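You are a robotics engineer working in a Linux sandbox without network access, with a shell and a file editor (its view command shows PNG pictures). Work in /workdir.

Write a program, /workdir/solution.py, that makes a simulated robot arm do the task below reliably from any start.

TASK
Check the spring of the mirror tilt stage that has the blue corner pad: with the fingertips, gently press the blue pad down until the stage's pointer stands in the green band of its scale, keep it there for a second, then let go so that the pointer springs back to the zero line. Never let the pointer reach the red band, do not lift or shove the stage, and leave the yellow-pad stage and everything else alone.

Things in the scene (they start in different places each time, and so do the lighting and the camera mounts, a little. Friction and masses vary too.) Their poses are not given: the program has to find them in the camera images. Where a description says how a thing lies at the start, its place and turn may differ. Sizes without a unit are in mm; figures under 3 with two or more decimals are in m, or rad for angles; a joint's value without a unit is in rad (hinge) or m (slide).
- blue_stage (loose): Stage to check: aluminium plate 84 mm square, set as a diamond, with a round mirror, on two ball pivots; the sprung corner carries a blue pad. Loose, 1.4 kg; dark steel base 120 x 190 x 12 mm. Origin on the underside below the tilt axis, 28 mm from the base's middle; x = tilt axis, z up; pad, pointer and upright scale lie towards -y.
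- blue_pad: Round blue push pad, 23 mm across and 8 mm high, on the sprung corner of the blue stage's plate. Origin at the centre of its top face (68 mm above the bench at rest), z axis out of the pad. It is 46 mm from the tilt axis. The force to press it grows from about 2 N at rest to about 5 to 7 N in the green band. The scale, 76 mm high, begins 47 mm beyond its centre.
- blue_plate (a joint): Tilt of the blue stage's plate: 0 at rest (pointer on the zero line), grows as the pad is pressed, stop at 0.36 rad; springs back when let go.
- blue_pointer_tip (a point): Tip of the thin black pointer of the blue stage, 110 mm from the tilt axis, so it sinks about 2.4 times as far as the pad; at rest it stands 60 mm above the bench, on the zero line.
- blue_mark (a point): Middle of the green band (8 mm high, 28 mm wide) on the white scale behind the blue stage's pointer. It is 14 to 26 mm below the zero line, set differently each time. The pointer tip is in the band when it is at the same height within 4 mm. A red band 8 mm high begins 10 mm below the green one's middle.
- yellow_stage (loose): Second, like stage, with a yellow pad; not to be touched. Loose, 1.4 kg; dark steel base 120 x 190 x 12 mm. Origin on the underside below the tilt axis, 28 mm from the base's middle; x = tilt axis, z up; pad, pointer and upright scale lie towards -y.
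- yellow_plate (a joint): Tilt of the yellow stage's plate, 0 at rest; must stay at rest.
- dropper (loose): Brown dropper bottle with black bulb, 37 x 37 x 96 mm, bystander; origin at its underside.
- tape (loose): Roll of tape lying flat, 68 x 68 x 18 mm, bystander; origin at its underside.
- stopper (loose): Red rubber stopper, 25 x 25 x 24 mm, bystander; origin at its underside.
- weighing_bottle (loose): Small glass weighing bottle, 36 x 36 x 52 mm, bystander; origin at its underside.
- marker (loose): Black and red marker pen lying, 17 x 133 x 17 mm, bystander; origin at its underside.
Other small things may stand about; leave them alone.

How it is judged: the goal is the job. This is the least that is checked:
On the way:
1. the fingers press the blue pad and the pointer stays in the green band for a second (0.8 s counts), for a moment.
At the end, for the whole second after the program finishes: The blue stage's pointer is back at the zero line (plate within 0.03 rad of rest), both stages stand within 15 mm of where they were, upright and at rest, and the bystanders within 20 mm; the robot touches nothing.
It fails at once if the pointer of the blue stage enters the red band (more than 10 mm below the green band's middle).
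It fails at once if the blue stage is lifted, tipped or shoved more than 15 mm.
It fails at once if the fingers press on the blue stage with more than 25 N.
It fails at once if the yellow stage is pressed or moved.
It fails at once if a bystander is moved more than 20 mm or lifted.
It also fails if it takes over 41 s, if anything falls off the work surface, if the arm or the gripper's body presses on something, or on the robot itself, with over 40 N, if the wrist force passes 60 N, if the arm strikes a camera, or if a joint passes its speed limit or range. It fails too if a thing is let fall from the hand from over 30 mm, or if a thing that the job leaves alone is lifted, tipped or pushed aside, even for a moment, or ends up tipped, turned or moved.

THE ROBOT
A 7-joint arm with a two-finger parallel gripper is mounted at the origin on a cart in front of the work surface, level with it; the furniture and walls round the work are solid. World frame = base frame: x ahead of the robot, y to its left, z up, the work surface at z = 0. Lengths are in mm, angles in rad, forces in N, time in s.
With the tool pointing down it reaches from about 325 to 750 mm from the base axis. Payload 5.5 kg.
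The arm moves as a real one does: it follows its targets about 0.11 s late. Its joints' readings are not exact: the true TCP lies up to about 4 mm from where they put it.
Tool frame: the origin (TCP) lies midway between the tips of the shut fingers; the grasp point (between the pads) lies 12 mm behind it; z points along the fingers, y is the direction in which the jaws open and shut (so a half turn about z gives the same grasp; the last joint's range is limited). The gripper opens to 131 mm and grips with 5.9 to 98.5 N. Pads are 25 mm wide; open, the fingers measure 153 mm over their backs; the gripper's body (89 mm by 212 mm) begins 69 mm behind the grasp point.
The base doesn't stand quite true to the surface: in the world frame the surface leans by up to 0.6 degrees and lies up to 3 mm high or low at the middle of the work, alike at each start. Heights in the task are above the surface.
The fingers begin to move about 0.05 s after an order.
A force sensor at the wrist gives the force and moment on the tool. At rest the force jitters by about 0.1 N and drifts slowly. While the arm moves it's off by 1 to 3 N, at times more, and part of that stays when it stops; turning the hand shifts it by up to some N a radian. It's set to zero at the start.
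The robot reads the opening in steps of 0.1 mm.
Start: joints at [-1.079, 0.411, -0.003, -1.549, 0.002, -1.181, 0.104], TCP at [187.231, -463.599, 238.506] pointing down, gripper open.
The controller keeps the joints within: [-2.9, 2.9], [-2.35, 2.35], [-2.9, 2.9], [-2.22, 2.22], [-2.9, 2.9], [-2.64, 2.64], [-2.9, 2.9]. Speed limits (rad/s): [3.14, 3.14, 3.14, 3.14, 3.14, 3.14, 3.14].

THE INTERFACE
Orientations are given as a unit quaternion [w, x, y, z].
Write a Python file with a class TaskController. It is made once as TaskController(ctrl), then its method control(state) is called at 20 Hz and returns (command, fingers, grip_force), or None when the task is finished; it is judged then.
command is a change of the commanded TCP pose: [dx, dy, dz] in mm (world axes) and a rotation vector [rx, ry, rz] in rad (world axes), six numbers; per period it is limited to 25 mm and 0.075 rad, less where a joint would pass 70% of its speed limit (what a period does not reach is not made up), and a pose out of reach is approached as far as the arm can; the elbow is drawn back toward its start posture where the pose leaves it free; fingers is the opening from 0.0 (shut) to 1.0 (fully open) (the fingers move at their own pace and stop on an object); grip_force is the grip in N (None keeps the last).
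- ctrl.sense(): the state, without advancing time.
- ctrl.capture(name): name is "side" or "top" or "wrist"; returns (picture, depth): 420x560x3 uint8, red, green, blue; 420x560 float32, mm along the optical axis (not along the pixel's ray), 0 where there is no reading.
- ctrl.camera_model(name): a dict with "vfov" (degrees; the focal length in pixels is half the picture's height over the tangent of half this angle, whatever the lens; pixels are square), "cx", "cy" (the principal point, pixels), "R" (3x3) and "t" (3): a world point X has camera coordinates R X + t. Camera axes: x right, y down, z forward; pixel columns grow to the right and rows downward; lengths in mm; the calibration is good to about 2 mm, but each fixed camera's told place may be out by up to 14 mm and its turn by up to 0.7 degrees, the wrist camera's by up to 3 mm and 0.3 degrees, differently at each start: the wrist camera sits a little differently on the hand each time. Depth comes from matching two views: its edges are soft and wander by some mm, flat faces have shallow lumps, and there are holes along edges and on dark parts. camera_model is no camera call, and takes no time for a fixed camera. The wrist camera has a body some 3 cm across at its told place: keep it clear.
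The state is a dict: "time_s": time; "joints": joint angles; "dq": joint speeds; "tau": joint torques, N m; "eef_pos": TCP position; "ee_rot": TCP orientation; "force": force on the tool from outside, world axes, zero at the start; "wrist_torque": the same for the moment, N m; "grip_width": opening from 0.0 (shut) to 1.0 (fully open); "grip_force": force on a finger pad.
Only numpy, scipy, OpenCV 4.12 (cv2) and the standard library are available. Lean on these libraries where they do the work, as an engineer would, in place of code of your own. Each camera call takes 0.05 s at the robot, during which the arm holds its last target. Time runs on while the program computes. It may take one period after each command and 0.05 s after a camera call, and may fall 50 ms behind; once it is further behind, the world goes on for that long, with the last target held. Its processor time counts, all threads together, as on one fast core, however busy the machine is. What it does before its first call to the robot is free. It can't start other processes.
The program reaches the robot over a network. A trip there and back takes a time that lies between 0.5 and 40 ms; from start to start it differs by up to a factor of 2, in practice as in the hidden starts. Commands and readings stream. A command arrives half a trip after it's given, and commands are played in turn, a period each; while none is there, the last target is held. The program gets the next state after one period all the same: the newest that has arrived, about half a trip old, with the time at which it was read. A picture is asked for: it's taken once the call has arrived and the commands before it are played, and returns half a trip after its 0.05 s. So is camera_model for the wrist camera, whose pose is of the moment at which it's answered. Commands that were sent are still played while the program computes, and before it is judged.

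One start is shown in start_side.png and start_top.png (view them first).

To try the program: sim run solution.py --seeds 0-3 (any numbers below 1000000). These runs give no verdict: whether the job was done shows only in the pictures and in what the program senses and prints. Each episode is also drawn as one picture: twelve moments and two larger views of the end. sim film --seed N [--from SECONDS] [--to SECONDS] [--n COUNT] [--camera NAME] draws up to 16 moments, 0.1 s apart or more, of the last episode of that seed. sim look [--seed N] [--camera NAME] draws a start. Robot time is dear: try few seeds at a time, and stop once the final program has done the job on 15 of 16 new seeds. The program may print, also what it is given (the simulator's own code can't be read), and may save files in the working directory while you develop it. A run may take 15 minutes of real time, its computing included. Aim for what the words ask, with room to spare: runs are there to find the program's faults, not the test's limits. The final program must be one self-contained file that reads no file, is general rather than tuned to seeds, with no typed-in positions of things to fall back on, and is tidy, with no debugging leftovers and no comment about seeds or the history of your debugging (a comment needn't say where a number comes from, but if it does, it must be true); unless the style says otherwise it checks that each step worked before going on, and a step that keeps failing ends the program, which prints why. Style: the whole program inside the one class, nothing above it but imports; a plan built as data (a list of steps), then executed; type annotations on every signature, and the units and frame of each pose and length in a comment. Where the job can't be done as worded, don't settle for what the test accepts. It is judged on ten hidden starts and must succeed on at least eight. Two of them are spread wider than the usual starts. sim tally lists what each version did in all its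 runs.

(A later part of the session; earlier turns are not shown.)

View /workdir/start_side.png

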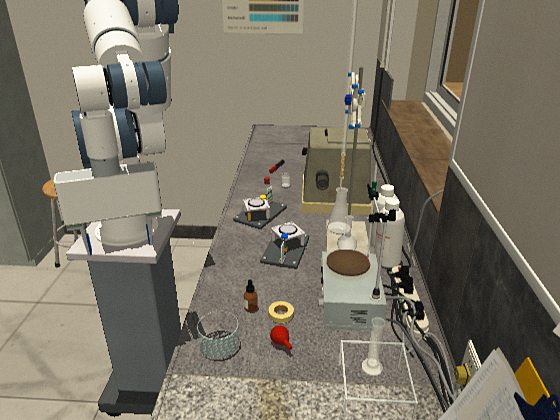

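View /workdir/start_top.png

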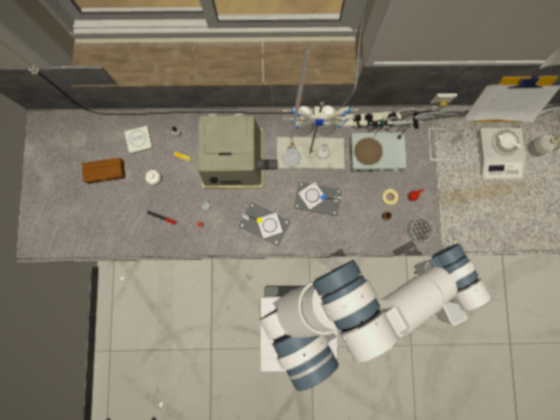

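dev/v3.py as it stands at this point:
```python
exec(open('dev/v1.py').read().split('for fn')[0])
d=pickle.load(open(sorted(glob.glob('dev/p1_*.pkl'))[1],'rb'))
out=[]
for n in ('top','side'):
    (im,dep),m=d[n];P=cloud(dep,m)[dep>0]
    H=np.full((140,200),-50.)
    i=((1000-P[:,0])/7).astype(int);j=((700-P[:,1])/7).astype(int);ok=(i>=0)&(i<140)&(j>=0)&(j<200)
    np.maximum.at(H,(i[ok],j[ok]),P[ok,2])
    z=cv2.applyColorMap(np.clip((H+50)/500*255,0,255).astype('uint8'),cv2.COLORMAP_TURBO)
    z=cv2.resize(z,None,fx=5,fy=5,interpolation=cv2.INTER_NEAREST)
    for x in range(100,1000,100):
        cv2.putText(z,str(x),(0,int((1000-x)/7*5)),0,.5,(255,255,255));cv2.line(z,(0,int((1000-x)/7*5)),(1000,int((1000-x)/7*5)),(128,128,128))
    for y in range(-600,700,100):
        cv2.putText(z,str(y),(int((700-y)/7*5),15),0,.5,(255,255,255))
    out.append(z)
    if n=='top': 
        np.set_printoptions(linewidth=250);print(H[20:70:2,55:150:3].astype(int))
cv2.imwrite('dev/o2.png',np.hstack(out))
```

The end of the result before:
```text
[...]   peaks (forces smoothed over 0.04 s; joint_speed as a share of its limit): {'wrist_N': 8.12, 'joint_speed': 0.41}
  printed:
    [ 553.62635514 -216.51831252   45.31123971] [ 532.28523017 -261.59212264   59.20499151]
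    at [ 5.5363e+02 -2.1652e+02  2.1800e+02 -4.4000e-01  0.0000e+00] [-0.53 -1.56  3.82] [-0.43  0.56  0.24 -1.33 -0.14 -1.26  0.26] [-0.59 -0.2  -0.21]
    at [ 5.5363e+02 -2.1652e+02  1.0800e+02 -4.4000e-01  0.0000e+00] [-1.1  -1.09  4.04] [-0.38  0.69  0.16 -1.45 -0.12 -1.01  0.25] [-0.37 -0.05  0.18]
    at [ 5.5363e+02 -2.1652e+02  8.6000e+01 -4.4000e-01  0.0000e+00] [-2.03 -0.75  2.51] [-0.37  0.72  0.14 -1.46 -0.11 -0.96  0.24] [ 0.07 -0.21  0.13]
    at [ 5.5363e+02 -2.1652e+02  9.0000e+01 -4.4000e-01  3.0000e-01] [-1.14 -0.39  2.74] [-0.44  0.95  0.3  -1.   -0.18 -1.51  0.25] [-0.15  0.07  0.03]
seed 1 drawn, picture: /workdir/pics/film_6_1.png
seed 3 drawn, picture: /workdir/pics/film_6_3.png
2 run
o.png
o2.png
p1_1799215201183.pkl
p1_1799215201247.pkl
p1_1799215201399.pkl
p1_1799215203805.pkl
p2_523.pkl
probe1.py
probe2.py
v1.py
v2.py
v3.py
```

```bash
cd /workdir; cat > dev/v4.py <<'E'
exec(open('dev/v1.py').read().split('for fn')[0])
log,shots=pickle.load(open('dev/p2_523.pkl','rb'))
ims=[s[0][0][...,::-1] for s in shots[1:]]
cv2.imwrite('dev/o.png',np.vstack([np.hstack(ims[:3]),np.hstack(ims[3:6])]))
a=[cv2.resize(i[130:320,200:430],None,fx=4,fy=4,interpolation=cv2.INTER_CUBIC) for i in ims[1:5]]
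cv2.imwrite('dev/o2.png',np.vstack([np.hstack(a[:2]),np.hstack(a[2:])]))
E
python3 dev/v4.py
```

View /workdir/dev/o.png

View /workdir/pics/film_6_3.png

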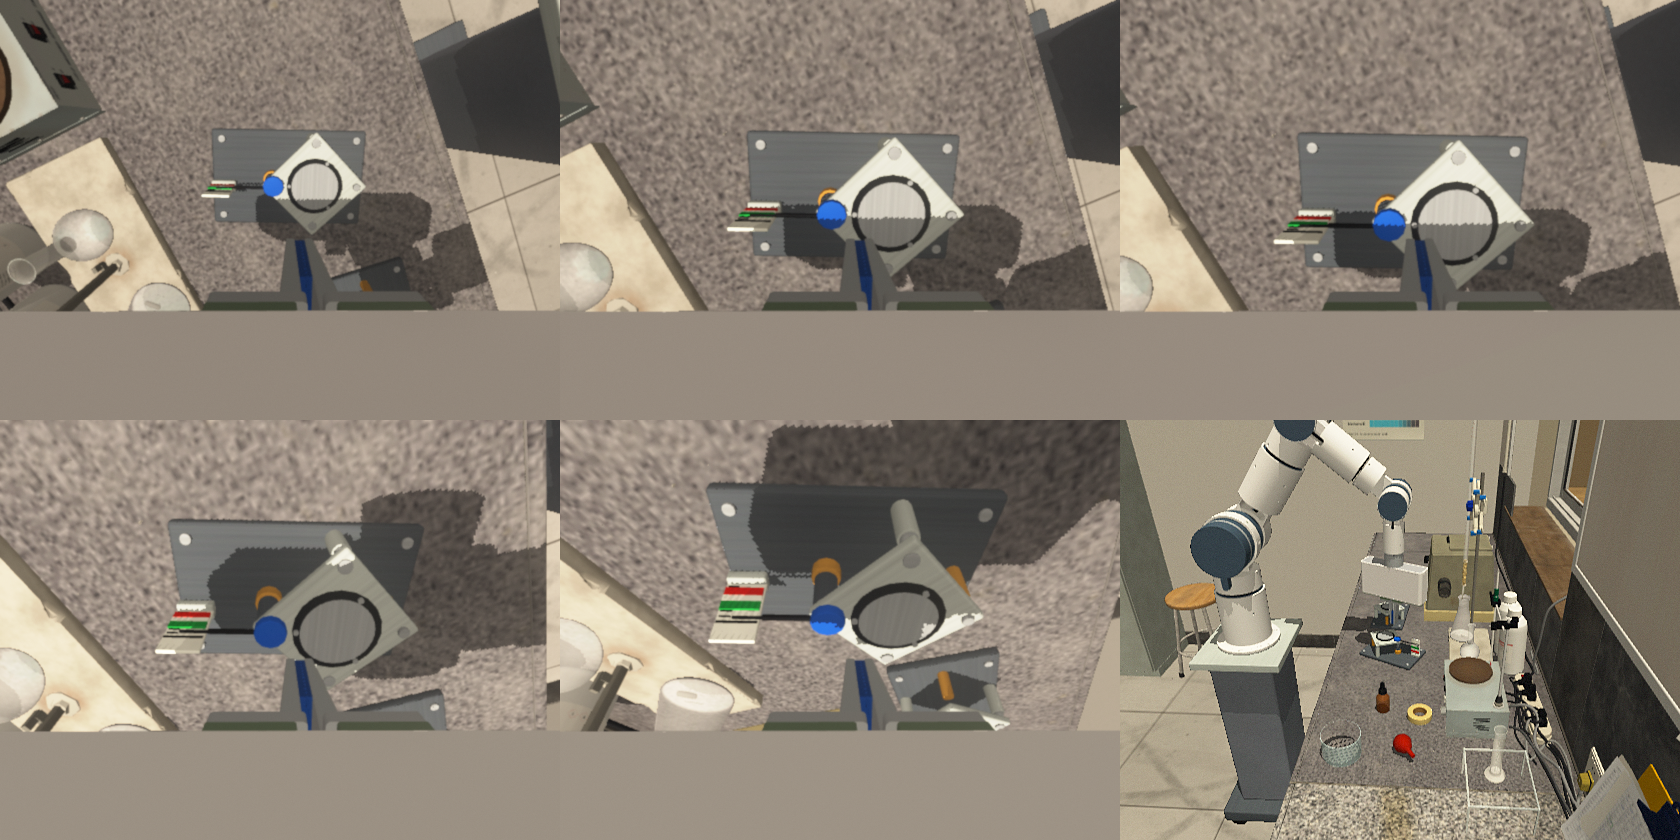

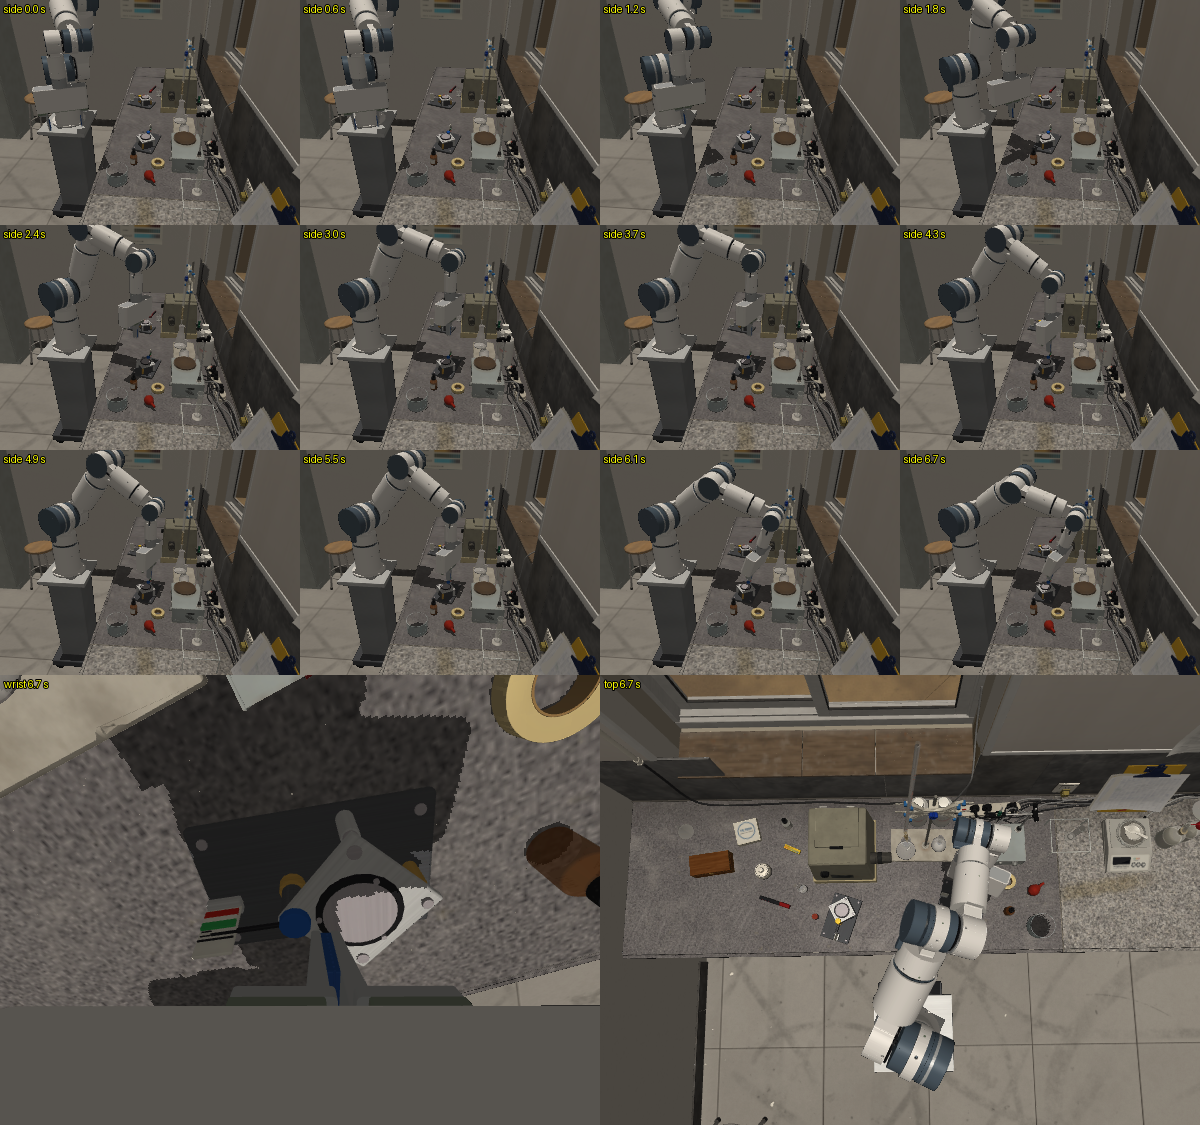

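```bash
cd /workdir; cat > dev/v4.py <<'E'
exec(open('dev/v1.py').read().split('for fn')[0])
log,shots=pickle.load(open('dev/p2_523.pkl','rb'))
ims=[s[0][0][...,::-1] for s in shots[1:]]
a=[cv2.resize(i[140:270,135:325],None,fx=5,fy=5,interpolation=cv2.INTER_CUBIC) for i in ims[1:5]]
cv2.imwrite('dev/o2.png',np.vstack([np.hstack(a[:2]),np.hstack(a[2:])]))
o=[]
for (im,dep),m,st in shots[1:6]:
    P=cloud(dep,m)
    z=cv2.applyColorMap(np.clip((P[...,2]+10)/100*255,0,255).astype('uint8'),cv2.COLORMAP_TURBO);z[dep==0]=0
    o.append(z)
    hsv=cv2.cvtColor(im,cv2.COLOR_RGB2HSV)
    k=(abs(hsv[...,0]-108.)<12)&(hsv[...,1]>110); k[238:]=0
    k=cv2.erode(k.astype('uint8'),np.ones((5,5)))>0
    print(np.median(P[k&(dep>0)],0), np.median(P[:100,250:350][...,2]))
    q=st['ee_rot'];R=Ro.from_quat(q[[1,2,3,0]]).as_matrix()
    c=-m['R'].T@m['t']
    print('  ',R.T@(c-st['eef_pos']))
cv2.imwrite('dev/o.png',np.vstack([np.hstack(o[:3]),np.hstack(o[3:]+o[:1])]))
# arm kinematics
from scipy.optimize import least_squares
Q=np.array([s['joints'] for s in log[::5]]);X=np.array([s['eef_pos'] for s in log[::5]])
def fk(q,L,sg):
    R=np.eye(3);p=np.zeros(3)
    for i,(ax,l) in enumerate(zip('zyzyzyz',[L[0],0,L[1],0,L[2],0,L[3]])):
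        R=R@Ro.from_euler(ax,q[i]*sg[i]).as_matrix();p=p+R[:,2]*l
    return p
sg=[1,1,1,-1,1,-1,1]
r=least_squares(lambda L:np.ravel([fk(q,L,sg) for q in Q]-X),[300,400,400,400]);print(r.x,np.abs(r.fun).max())
E
python3 dev/v4.py
```

View /workdir/dev/o2.png

View /workdir/dev/o.png

```text
[536.169 -78.418  69.072] -0.6712382148707265
   [  83.046  -14.716 -182.418]
[535.048 -79.503  68.433] -0.9868191546347156
   [  83.342  -14.578 -182.499]
[534.341 -80.046  67.978] -1.2583172893641854
   [  83.281  -14.511 -182.307]
[533.992 -81.985  68.152] -0.4536925013262917
   [  82.833  -14.634 -182.32 ]
[532.601 -84.925  66.921] -0.38272297622992757
   [  83.164  -14.487 -181.94 ]
[238.954 433.783 354.698 271.143] 52.780197262957294
```

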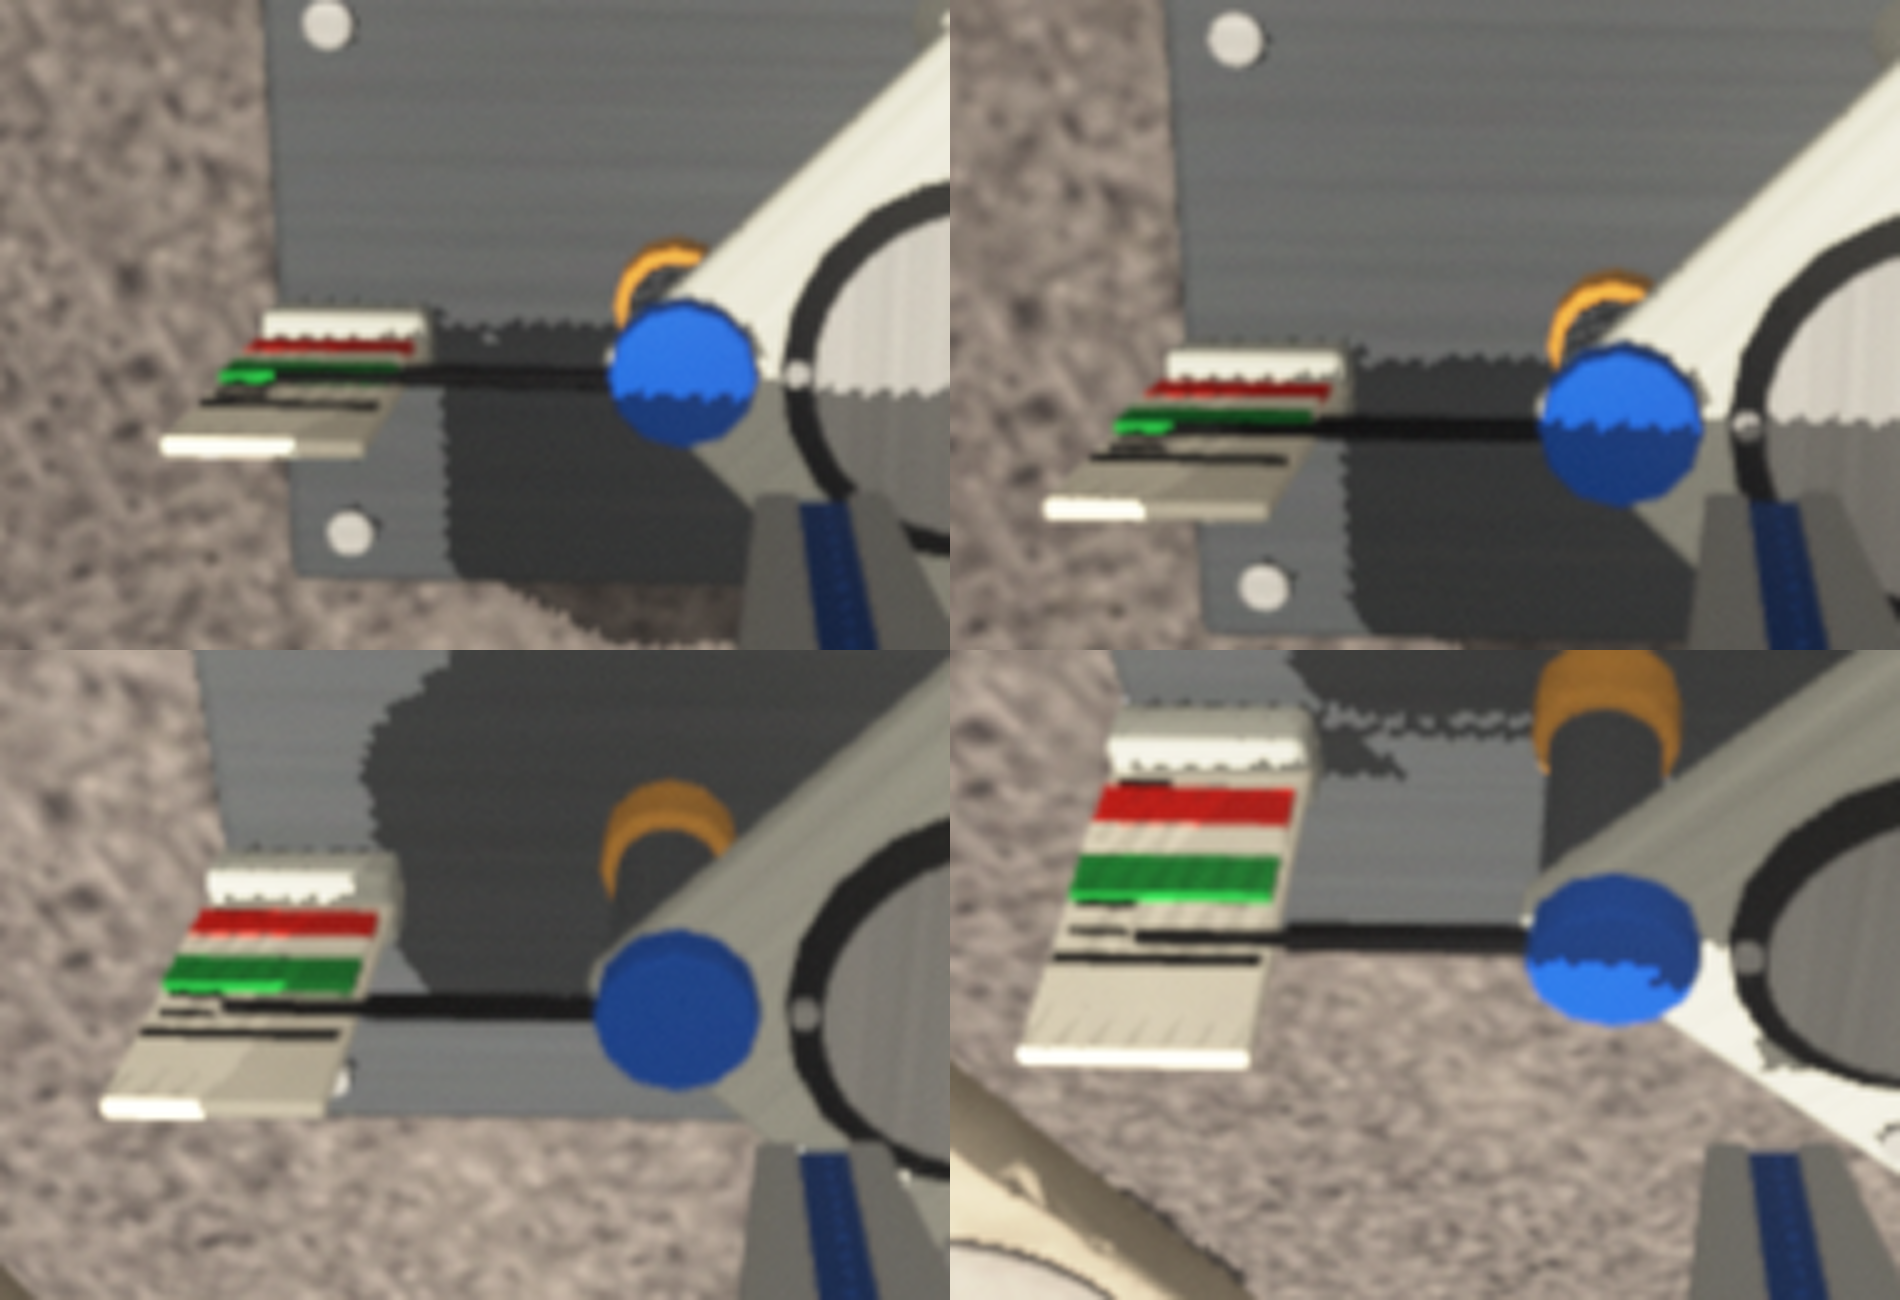

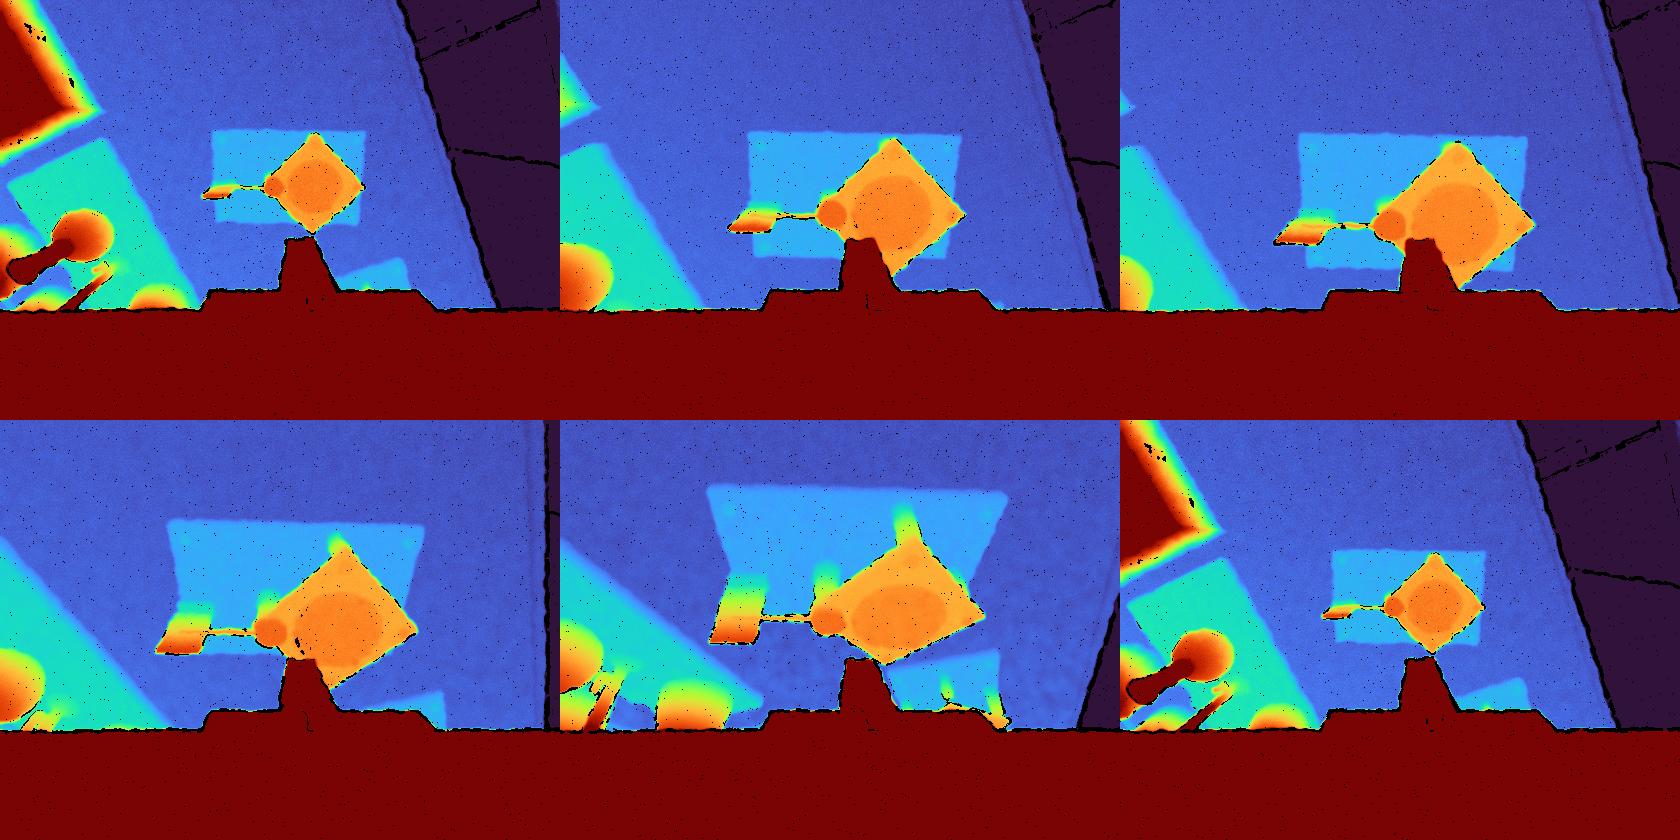

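```bash
cd /workdir; cat > dev/v5.py <<'E'
exec(open('dev/v1.py').read().split('for fn')[0])
log,shots=pickle.load(open('dev/p2_523.pkl','rb'))
o=[];o2=[]
for (im,dep),m,st in shots[1:6]:
    P=cloud(dep,m); ok=dep>0
    hsv=cv2.cvtColor(im,cv2.COLOR_RGB2HSV)
    b=(abs(hsv[...,0]-108.)<12)&(hsv[...,1]>110)&(abs(P[...,2]-66)<8)
    zt=np.median(P[b][:,2]); b&=P[...,2]>zt-1.5
    pc,r=cv2.minEnclosingCircle(P[b][:,:2].astype('f4')); pc=np.array(pc)
    k=(abs(P[...,2]-61)<6)&(np.linalg.norm(P[...,:2]-pc,axis=2)<115)&ok
    k=cv2.morphologyEx(k.astype('uint8'),cv2.MORPH_CLOSE,np.ones((3,3)));k=cv2.morphologyEx(k,cv2.MORPH_OPEN,np.ones((7,7)))
    n,l,s,_=cv2.connectedComponentsWithStats(k); k=(l==1+np.argmax(s[1:,4]))&(abs(P[...,2]-61)<6)&ok&~b
    c,wh,a=cv2.minAreaRect(P[k][:,:2].astype('f4')); c=np.array(c)
    y=c-pc; print('pad',pc,r,zt,'plate',c,wh,a,np.linalg.norm(y),np.degrees(np.arctan2(y[1],y[0])))
    a=np.radians(a+45)+np.arange(4)*np.pi/2; Y=np.c_[np.cos(a),np.sin(a)];y=Y[np.argmax(Y@y)]
    R=np.array([[y[1],y[0],0],[-y[0],y[1],0],[0,0,1]]); O=np.r_[pc+46*y,zt-68]
    S=(P-O)@R
    rr=np.hypot(S[...,0],S[...,1]); 
    print('  z(r)',[round(float(np.median(S[k&(abs(rr-q)<1.5)][:,2])),1) for q in range(3,50,3)])
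    for nm,kk in (('mirror',k&(rr<20)),('plate',k&(rr>34)&(abs(S[...,0])+abs(S[...,1])<53)&(abs(S[...,0])<38)&(abs(S[...,1])<38)&(S[...,1]>-28))):
        A=np.c_[S[kk][:,:2],np.ones(kk.sum())];w=np.linalg.lstsq(A,S[kk][:,2],rcond=None)[0];print('  ',nm,w*[1000,1000,1],kk.sum(),np.std(A@w-S[kk][:,2]))
    kk=(S[...,1]<-98)&(S[...,1]>-118)&(abs(S[...,0])<15)&(S[...,2]>62)&(S[...,2]<72)&ok
    print('   scale x',np.median(S[kk][:,0]),'cam',(-m['R'].T@m['t']-O)@R)
    yy,zz=np.meshgrid(np.arange(-135,-80,.125),np.arange(85,5,-.125))
    W=np.dstack([yy*0+5,yy,zz])@R.T+O; C=W@m['R'].T+m['t'];f=210/np.tan(np.radians(m['vfov']/2))
    g=cv2.remap(im,(C[...,0]/C[...,2]*f+m['cx']).astype('f4'),(C[...,1]/C[...,2]*f+m['cy']).astype('f4'),cv2.INTER_CUBIC)[...,::-1].copy()
    for z in range(10,85,10): cv2.putText(g,'-%d'%z,(0,int((85-z)*8)+4),0,.5,(0,255,255))
    for z in range(-130,-80,10): cv2.putText(g,'|%d'%z,(int((z+135)*8),12),0,.5,(0,255,255))
    o.append(g)
    kk=(abs(S[...,0])<40)&(abs(S[...,1]+0)<40)&(S[...,2]>85)
    if kk.any():
        q=st['ee_rot'];Rt=Ro.from_quat(q[[1,2,3,0]]).as_matrix();T=(P-st['eef_pos'])@Rt
        kk=(abs(T[...,2]+5)<3)&(abs(T[...,0])<25)&(abs(T[...,1])<25)&ok;print('   finger',np.percentile(T[kk],[2,50,98],axis=0).round(1).tolist())
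cv2.imwrite('dev/o.png',np.vstack([np.hstack(o[:3]),np.hstack(o[3:]+o[:1])]))
for s in log[:14]+log[75:125]: print(round(s['time_s'],2),s['eef_pos'],s['force'],round(s['grip_width'],2))
E
python3 dev/v5.py
```

View /workdir/dev/o.png

```text
pad [535.871 -77.874] 10.215546607971191 68.73905594904677 plate [495.985 -56.161] (81.748779296875, 84.7280502319336) 19.52754783630371 45.41235280837384 151.4371134891128
  z(r) [64.6, 64.8, 64.9, 64.9, 64.9, 64.9, 64.7, 64.7, 63.9, 62.2, 60.5, 60.2, 60.0, 59.9, 60.1, 60.1]
   mirror [  8.09  -11.632  64.839] 991 0.695614236684135
   plate [ 14.68  -11.013  60.157] 652 0.8459107133620555
   scale x 8.000894685918672 cam [-71.514 -40.398 403.367]
   finger [[5.2, -9.5, -7.8], [11.2, -2.2, -6.4], [12.9, 7.1, -2.9]]
pad [534.638 -78.842] 10.688637733459473 68.12995298582159 plate [494.187 -56.92 ] (82.65182495117188, 84.66015625) 19.154857635498047 46.00959752902905 151.5452698792456
  z(r) [64.8, 64.7, 64.7, 64.7, 64.8, 64.8, 64.8, 64.7, 64.1, 62.5, 60.1, 60.0, 59.8, 59.8, 60.1, 60.4]
   mirror [12.015 -9.539 64.769] 2061 0.6509580340008856
   plate [ 13.013 -11.276  60.045] 1143 0.6648128732926967
   scale x 8.114806369283178 cam [-69.92  -41.814 293.864]
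   finger [[-1.6, -9.9, -7.7], [11.4, 0.4, -5.8], [12.7, 11.9, -2.1]]
pad [534.195 -78.8  ] 10.708780288696289 67.81496867749165 plate [488.821 -58.976] (71.63138580322266, 84.54254150390625) 19.34921646118164 49.51522686063544 156.39900931500927
  z(r) [64.7, 64.7, 64.6, 64.7, 64.7, 64.8, 64.8, 64.6, 64.1, 62.1, 59.9, 59.8, 59.7, 59.7, 60.1, 60.0]
   mirror [11.74  -5.281 64.735] 2456 0.6505110138801237
   plate [ 15.299 -10.447  60.097] 1342 0.6947783359668799
   scale x 7.688769372507611 cam [-70.312 -41.02  271.202]
   finger [[-11.2, -9.7, -7.9], [11.8, 0.5, -5.6], [13.0, 17.9, -2.1]]
pad [534.377 -80.527] 11.031495094299316 67.91930841255396 plate [493.715 -57.457] (82.99851989746094, 86.67079162597656) 18.76458740234375 46.75082263655648 150.4310447443997
  z(r) [65.0, 65.0, 65.0, 65.0, 65.0, 65.1, 65.0, 64.9, 64.4, 62.3, 60.4, 60.3, 60.1, 60.1, 60.3, 60.7]
   mirror [ 7.525 -3.999 65.018] 2259 0.5923003606560223
   plate [17.959 -6.997 60.547] 1297 0.6860510806544006
   scale x 8.964374812844557 cam [-118.531  -42.409  242.849]
   finger [[2.3, -10.4, -7.8], [11.1, -2.9, -5.6], [12.3, 9.5, -2.4]]
pad [533.904 -80.668] 11.792699813842773 66.68630359560963 plate [496.968 -58.218] (92.624267578125, 89.69709014892578) 18.064525604248047 43.2236372174185 148.7086756799453
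  z(r) [65.1, 65.4, 65.5, 65.5, 65.4, 65.5, 65.5, 65.4, 64.9, 63.8, 61.0, 60.8, 60.6, 60.3, 60.6, 60.5]
   mirror [ 6.453 -1.793 65.494] 1943 0.5246197352880136
   plate [13.603 -5.872 60.944] 1200 0.5836811890355874
   scale x 8.304633667457422 cam [-154.128  -44.54   198.608]
   finger [[-17.6, -9.5, -7.9], [11.2, -2.5, -5.7], [12.8, 20.3, -2.1]]
0.0 [ 187.95  -462.42   234.911] [0. 0. 0.] 1.0
0.2 [ 187.879 -462.497  234.999] [-0.209 -0.15   0.031] 1.0
0.25 [ 187.872 -462.526  235.019] [-0.183 -0.095 -0.146] 0.96
0.3 [ 187.882 -462.475  234.959] [-0.298 -0.128  0.076] 0.89
0.35 [ 188.261 -462.272  235.043] [-0.919 -0.317  0.057] 0.81
0.4 [ 190.012 -461.648  235.689] [-0.377 -0.534  0.307] 0.72
0.45 [ 192.482 -460.341  236.565] [-0.181 -0.582  0.642] 0.63
0.5 [ 194.36  -457.779  236.991] [-0.065  0.11   0.557] 0.54
0.55 [ 196.065 -454.639  237.307] [-0.281  0.318  0.614] 0.45
0.6 [ 198.321 -451.219  237.589] [-0.422 -0.187  0.158] 0.36
0.65 [ 201.234 -447.418  237.732] [-0.533 -0.17  -0.399] 0.27
0.7 [ 204.924 -443.157  237.72 ] [-0.244 -0.374 -0.57 ] 0.18
0.75 [ 208.952 -438.466  237.542] [-0.107  0.188 -1.058] 0.09
0.8 [ 213.187 -433.42   237.351] [-0.51  -0.708  0.196] 0.03
3.95 [522.496 -58.317 221.429] [-0.891 -0.225  0.058] 0.0
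4.0 [523.229 -58.107 220.661] [-2.114 -0.031  0.622] 0.0
4.05 [525.816 -57.651 218.011] [0.339 0.183 2.359] 0.0
4.1 [526.423 -56.802 211.902] [-0.57   0.139  1.337] 0.0
4.15 [525.719 -56.32  203.418] [-0.457 -0.002  0.97 ] 0.0
4.2 [525.305 -56.586 194.144] [-1.005 -0.535  0.709] 0.0
4.25 [525.3   -56.929 184.103] [-0.649 -1.07   0.286] 0.0
4.3 [525.235 -57.091 173.387] [ 0.086 -0.071  0.189] 0.0
4.35 [525.12  -57.193 162.416] [-0.138 -0.388  0.842] 0.0
4.4 [524.955 -57.282 151.569] [-0.806  0.133  1.062] 0.0
4.45 [524.789 -57.303 141.286] [-0.864 -0.392  0.359] 0.0
4.5 [524.494 -57.133 131.853] [-0.515  0.328  0.284] 0.0
4.55 [524.191 -56.999 123.761] [ 0.38   0.025 -0.057] 0.0
4.6 [523.895 -56.885 117.413] [ 0.08  -0.415 -0.375] 0.0
4.65 [523.368 -56.875 113.197] [-0.137 -0.469 -0.833] 0.0
4.7 [522.98  -57.248 111.46 ] [-0.856 -0.317 -1.   ] 0.0
4.75 [523.191 -57.818 111.517] [-0.6    0.106  0.171] 0.0
4.8 [523.642 -58.245 111.859] [-0.235 -0.001  0.861] 0.0
4.85 [523.441 -58.333 111.625] [-0.422 -0.006  0.091] 0.0
4.9 [523.147 -58.344 111.553] [-0.724 -0.116  0.402] 0.0
4.95 [523.037 -58.36  111.594] [-0.617 -0.305  0.413] 0.0
5.0 [522.827 -58.416 111.473] [-0.776 -0.365  0.316] 0.0
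5.11 [522.743 -58.526 111.539] [-0.677 -0.203  0.522] 0.0
5.16 [523.344 -58.597 111.206] [-1.143 -0.326  1.121] 0.0
5.21 [524.895 -58.813 109.105] [-0.115 -0.117  2.548] 0.0
5.26 [525.185 -58.752 103.089] [0.174 0.416 0.101] 0.0
5.31 [523.04  -58.451  95.356] [-1.    -0.134 -1.067] 0.0
5.36 [520.752 -58.179  89.943] [-1.372 -0.625 -1.811] 0.0
5.41 [520.342 -58.226  88.12 ] [-1.331 -0.319 -1.105] 0.0
5.46 [521.304 -58.472  88.433] [-0.237 -0.229  0.173] 0.0
5.51 [521.538 -58.718  88.718] [-0.527 -0.302  0.606] 0.0
5.56 [521.23  -58.762  88.417] [-0.348 -0.332  0.049] 0.0
5.61 [521.185 -58.622  88.485] [-0.986 -0.053  0.098] 0.0
5.66 [521.388 -58.552  88.659] [-0.615 -0.125  0.567] 0.0
5.76 [521.146 -58.513  88.527] [-0.899 -0.243  0.119] 0.0
5.81 [521.508 -58.015  88.503] [-1.149 -0.82   0.345] 0.0
5.86 [522.362 -56.747  88.088] [ 0.303  1.176 -0.076] 0.0
5.91 [522.264 -57.082  87.978] [-0.833  1.213 -0.291] 0.0
5.96 [521.856 -57.935  88.205] [-0.951 -0.4   -0.175] 0.0
6.01 [521.615 -57.858  88.537] [-0.824  0.361  0.072] 0.0
6.06 [521.59  -58.151  89.195] [-0.219 -0.094  0.561] 0.0
6.11 [521.51  -58.968  89.913] [-0.833  0.522  0.077] 0.0
6.16 [521.391 -59.9    90.581] [-0.305 -0.012 -0.24 ] 0.0
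6.21 [521.239 -60.877  91.131] [-1.    -0.082  0.382] 0.0
6.26 [521.112 -61.893  91.557] [-0.881 -0.07   0.336] 0.0
6.31 [520.962 -62.942  91.823] [-0.901 -0.69  -0.313] 0.0
6.36 [520.827 -63.925  91.914] [-1.182 -0.785 -0.42 ] 0.0
6.41 [520.873 -64.308  91.938] [-1.189 -1.238 -0.042] 0.0
6.46 [521.262 -63.196  92.086] [-1.083 -0.937 -0.392] 0.0
6.51 [521.906 -61.079  92.406] [-0.245  0.334 -0.114] 0.0
```

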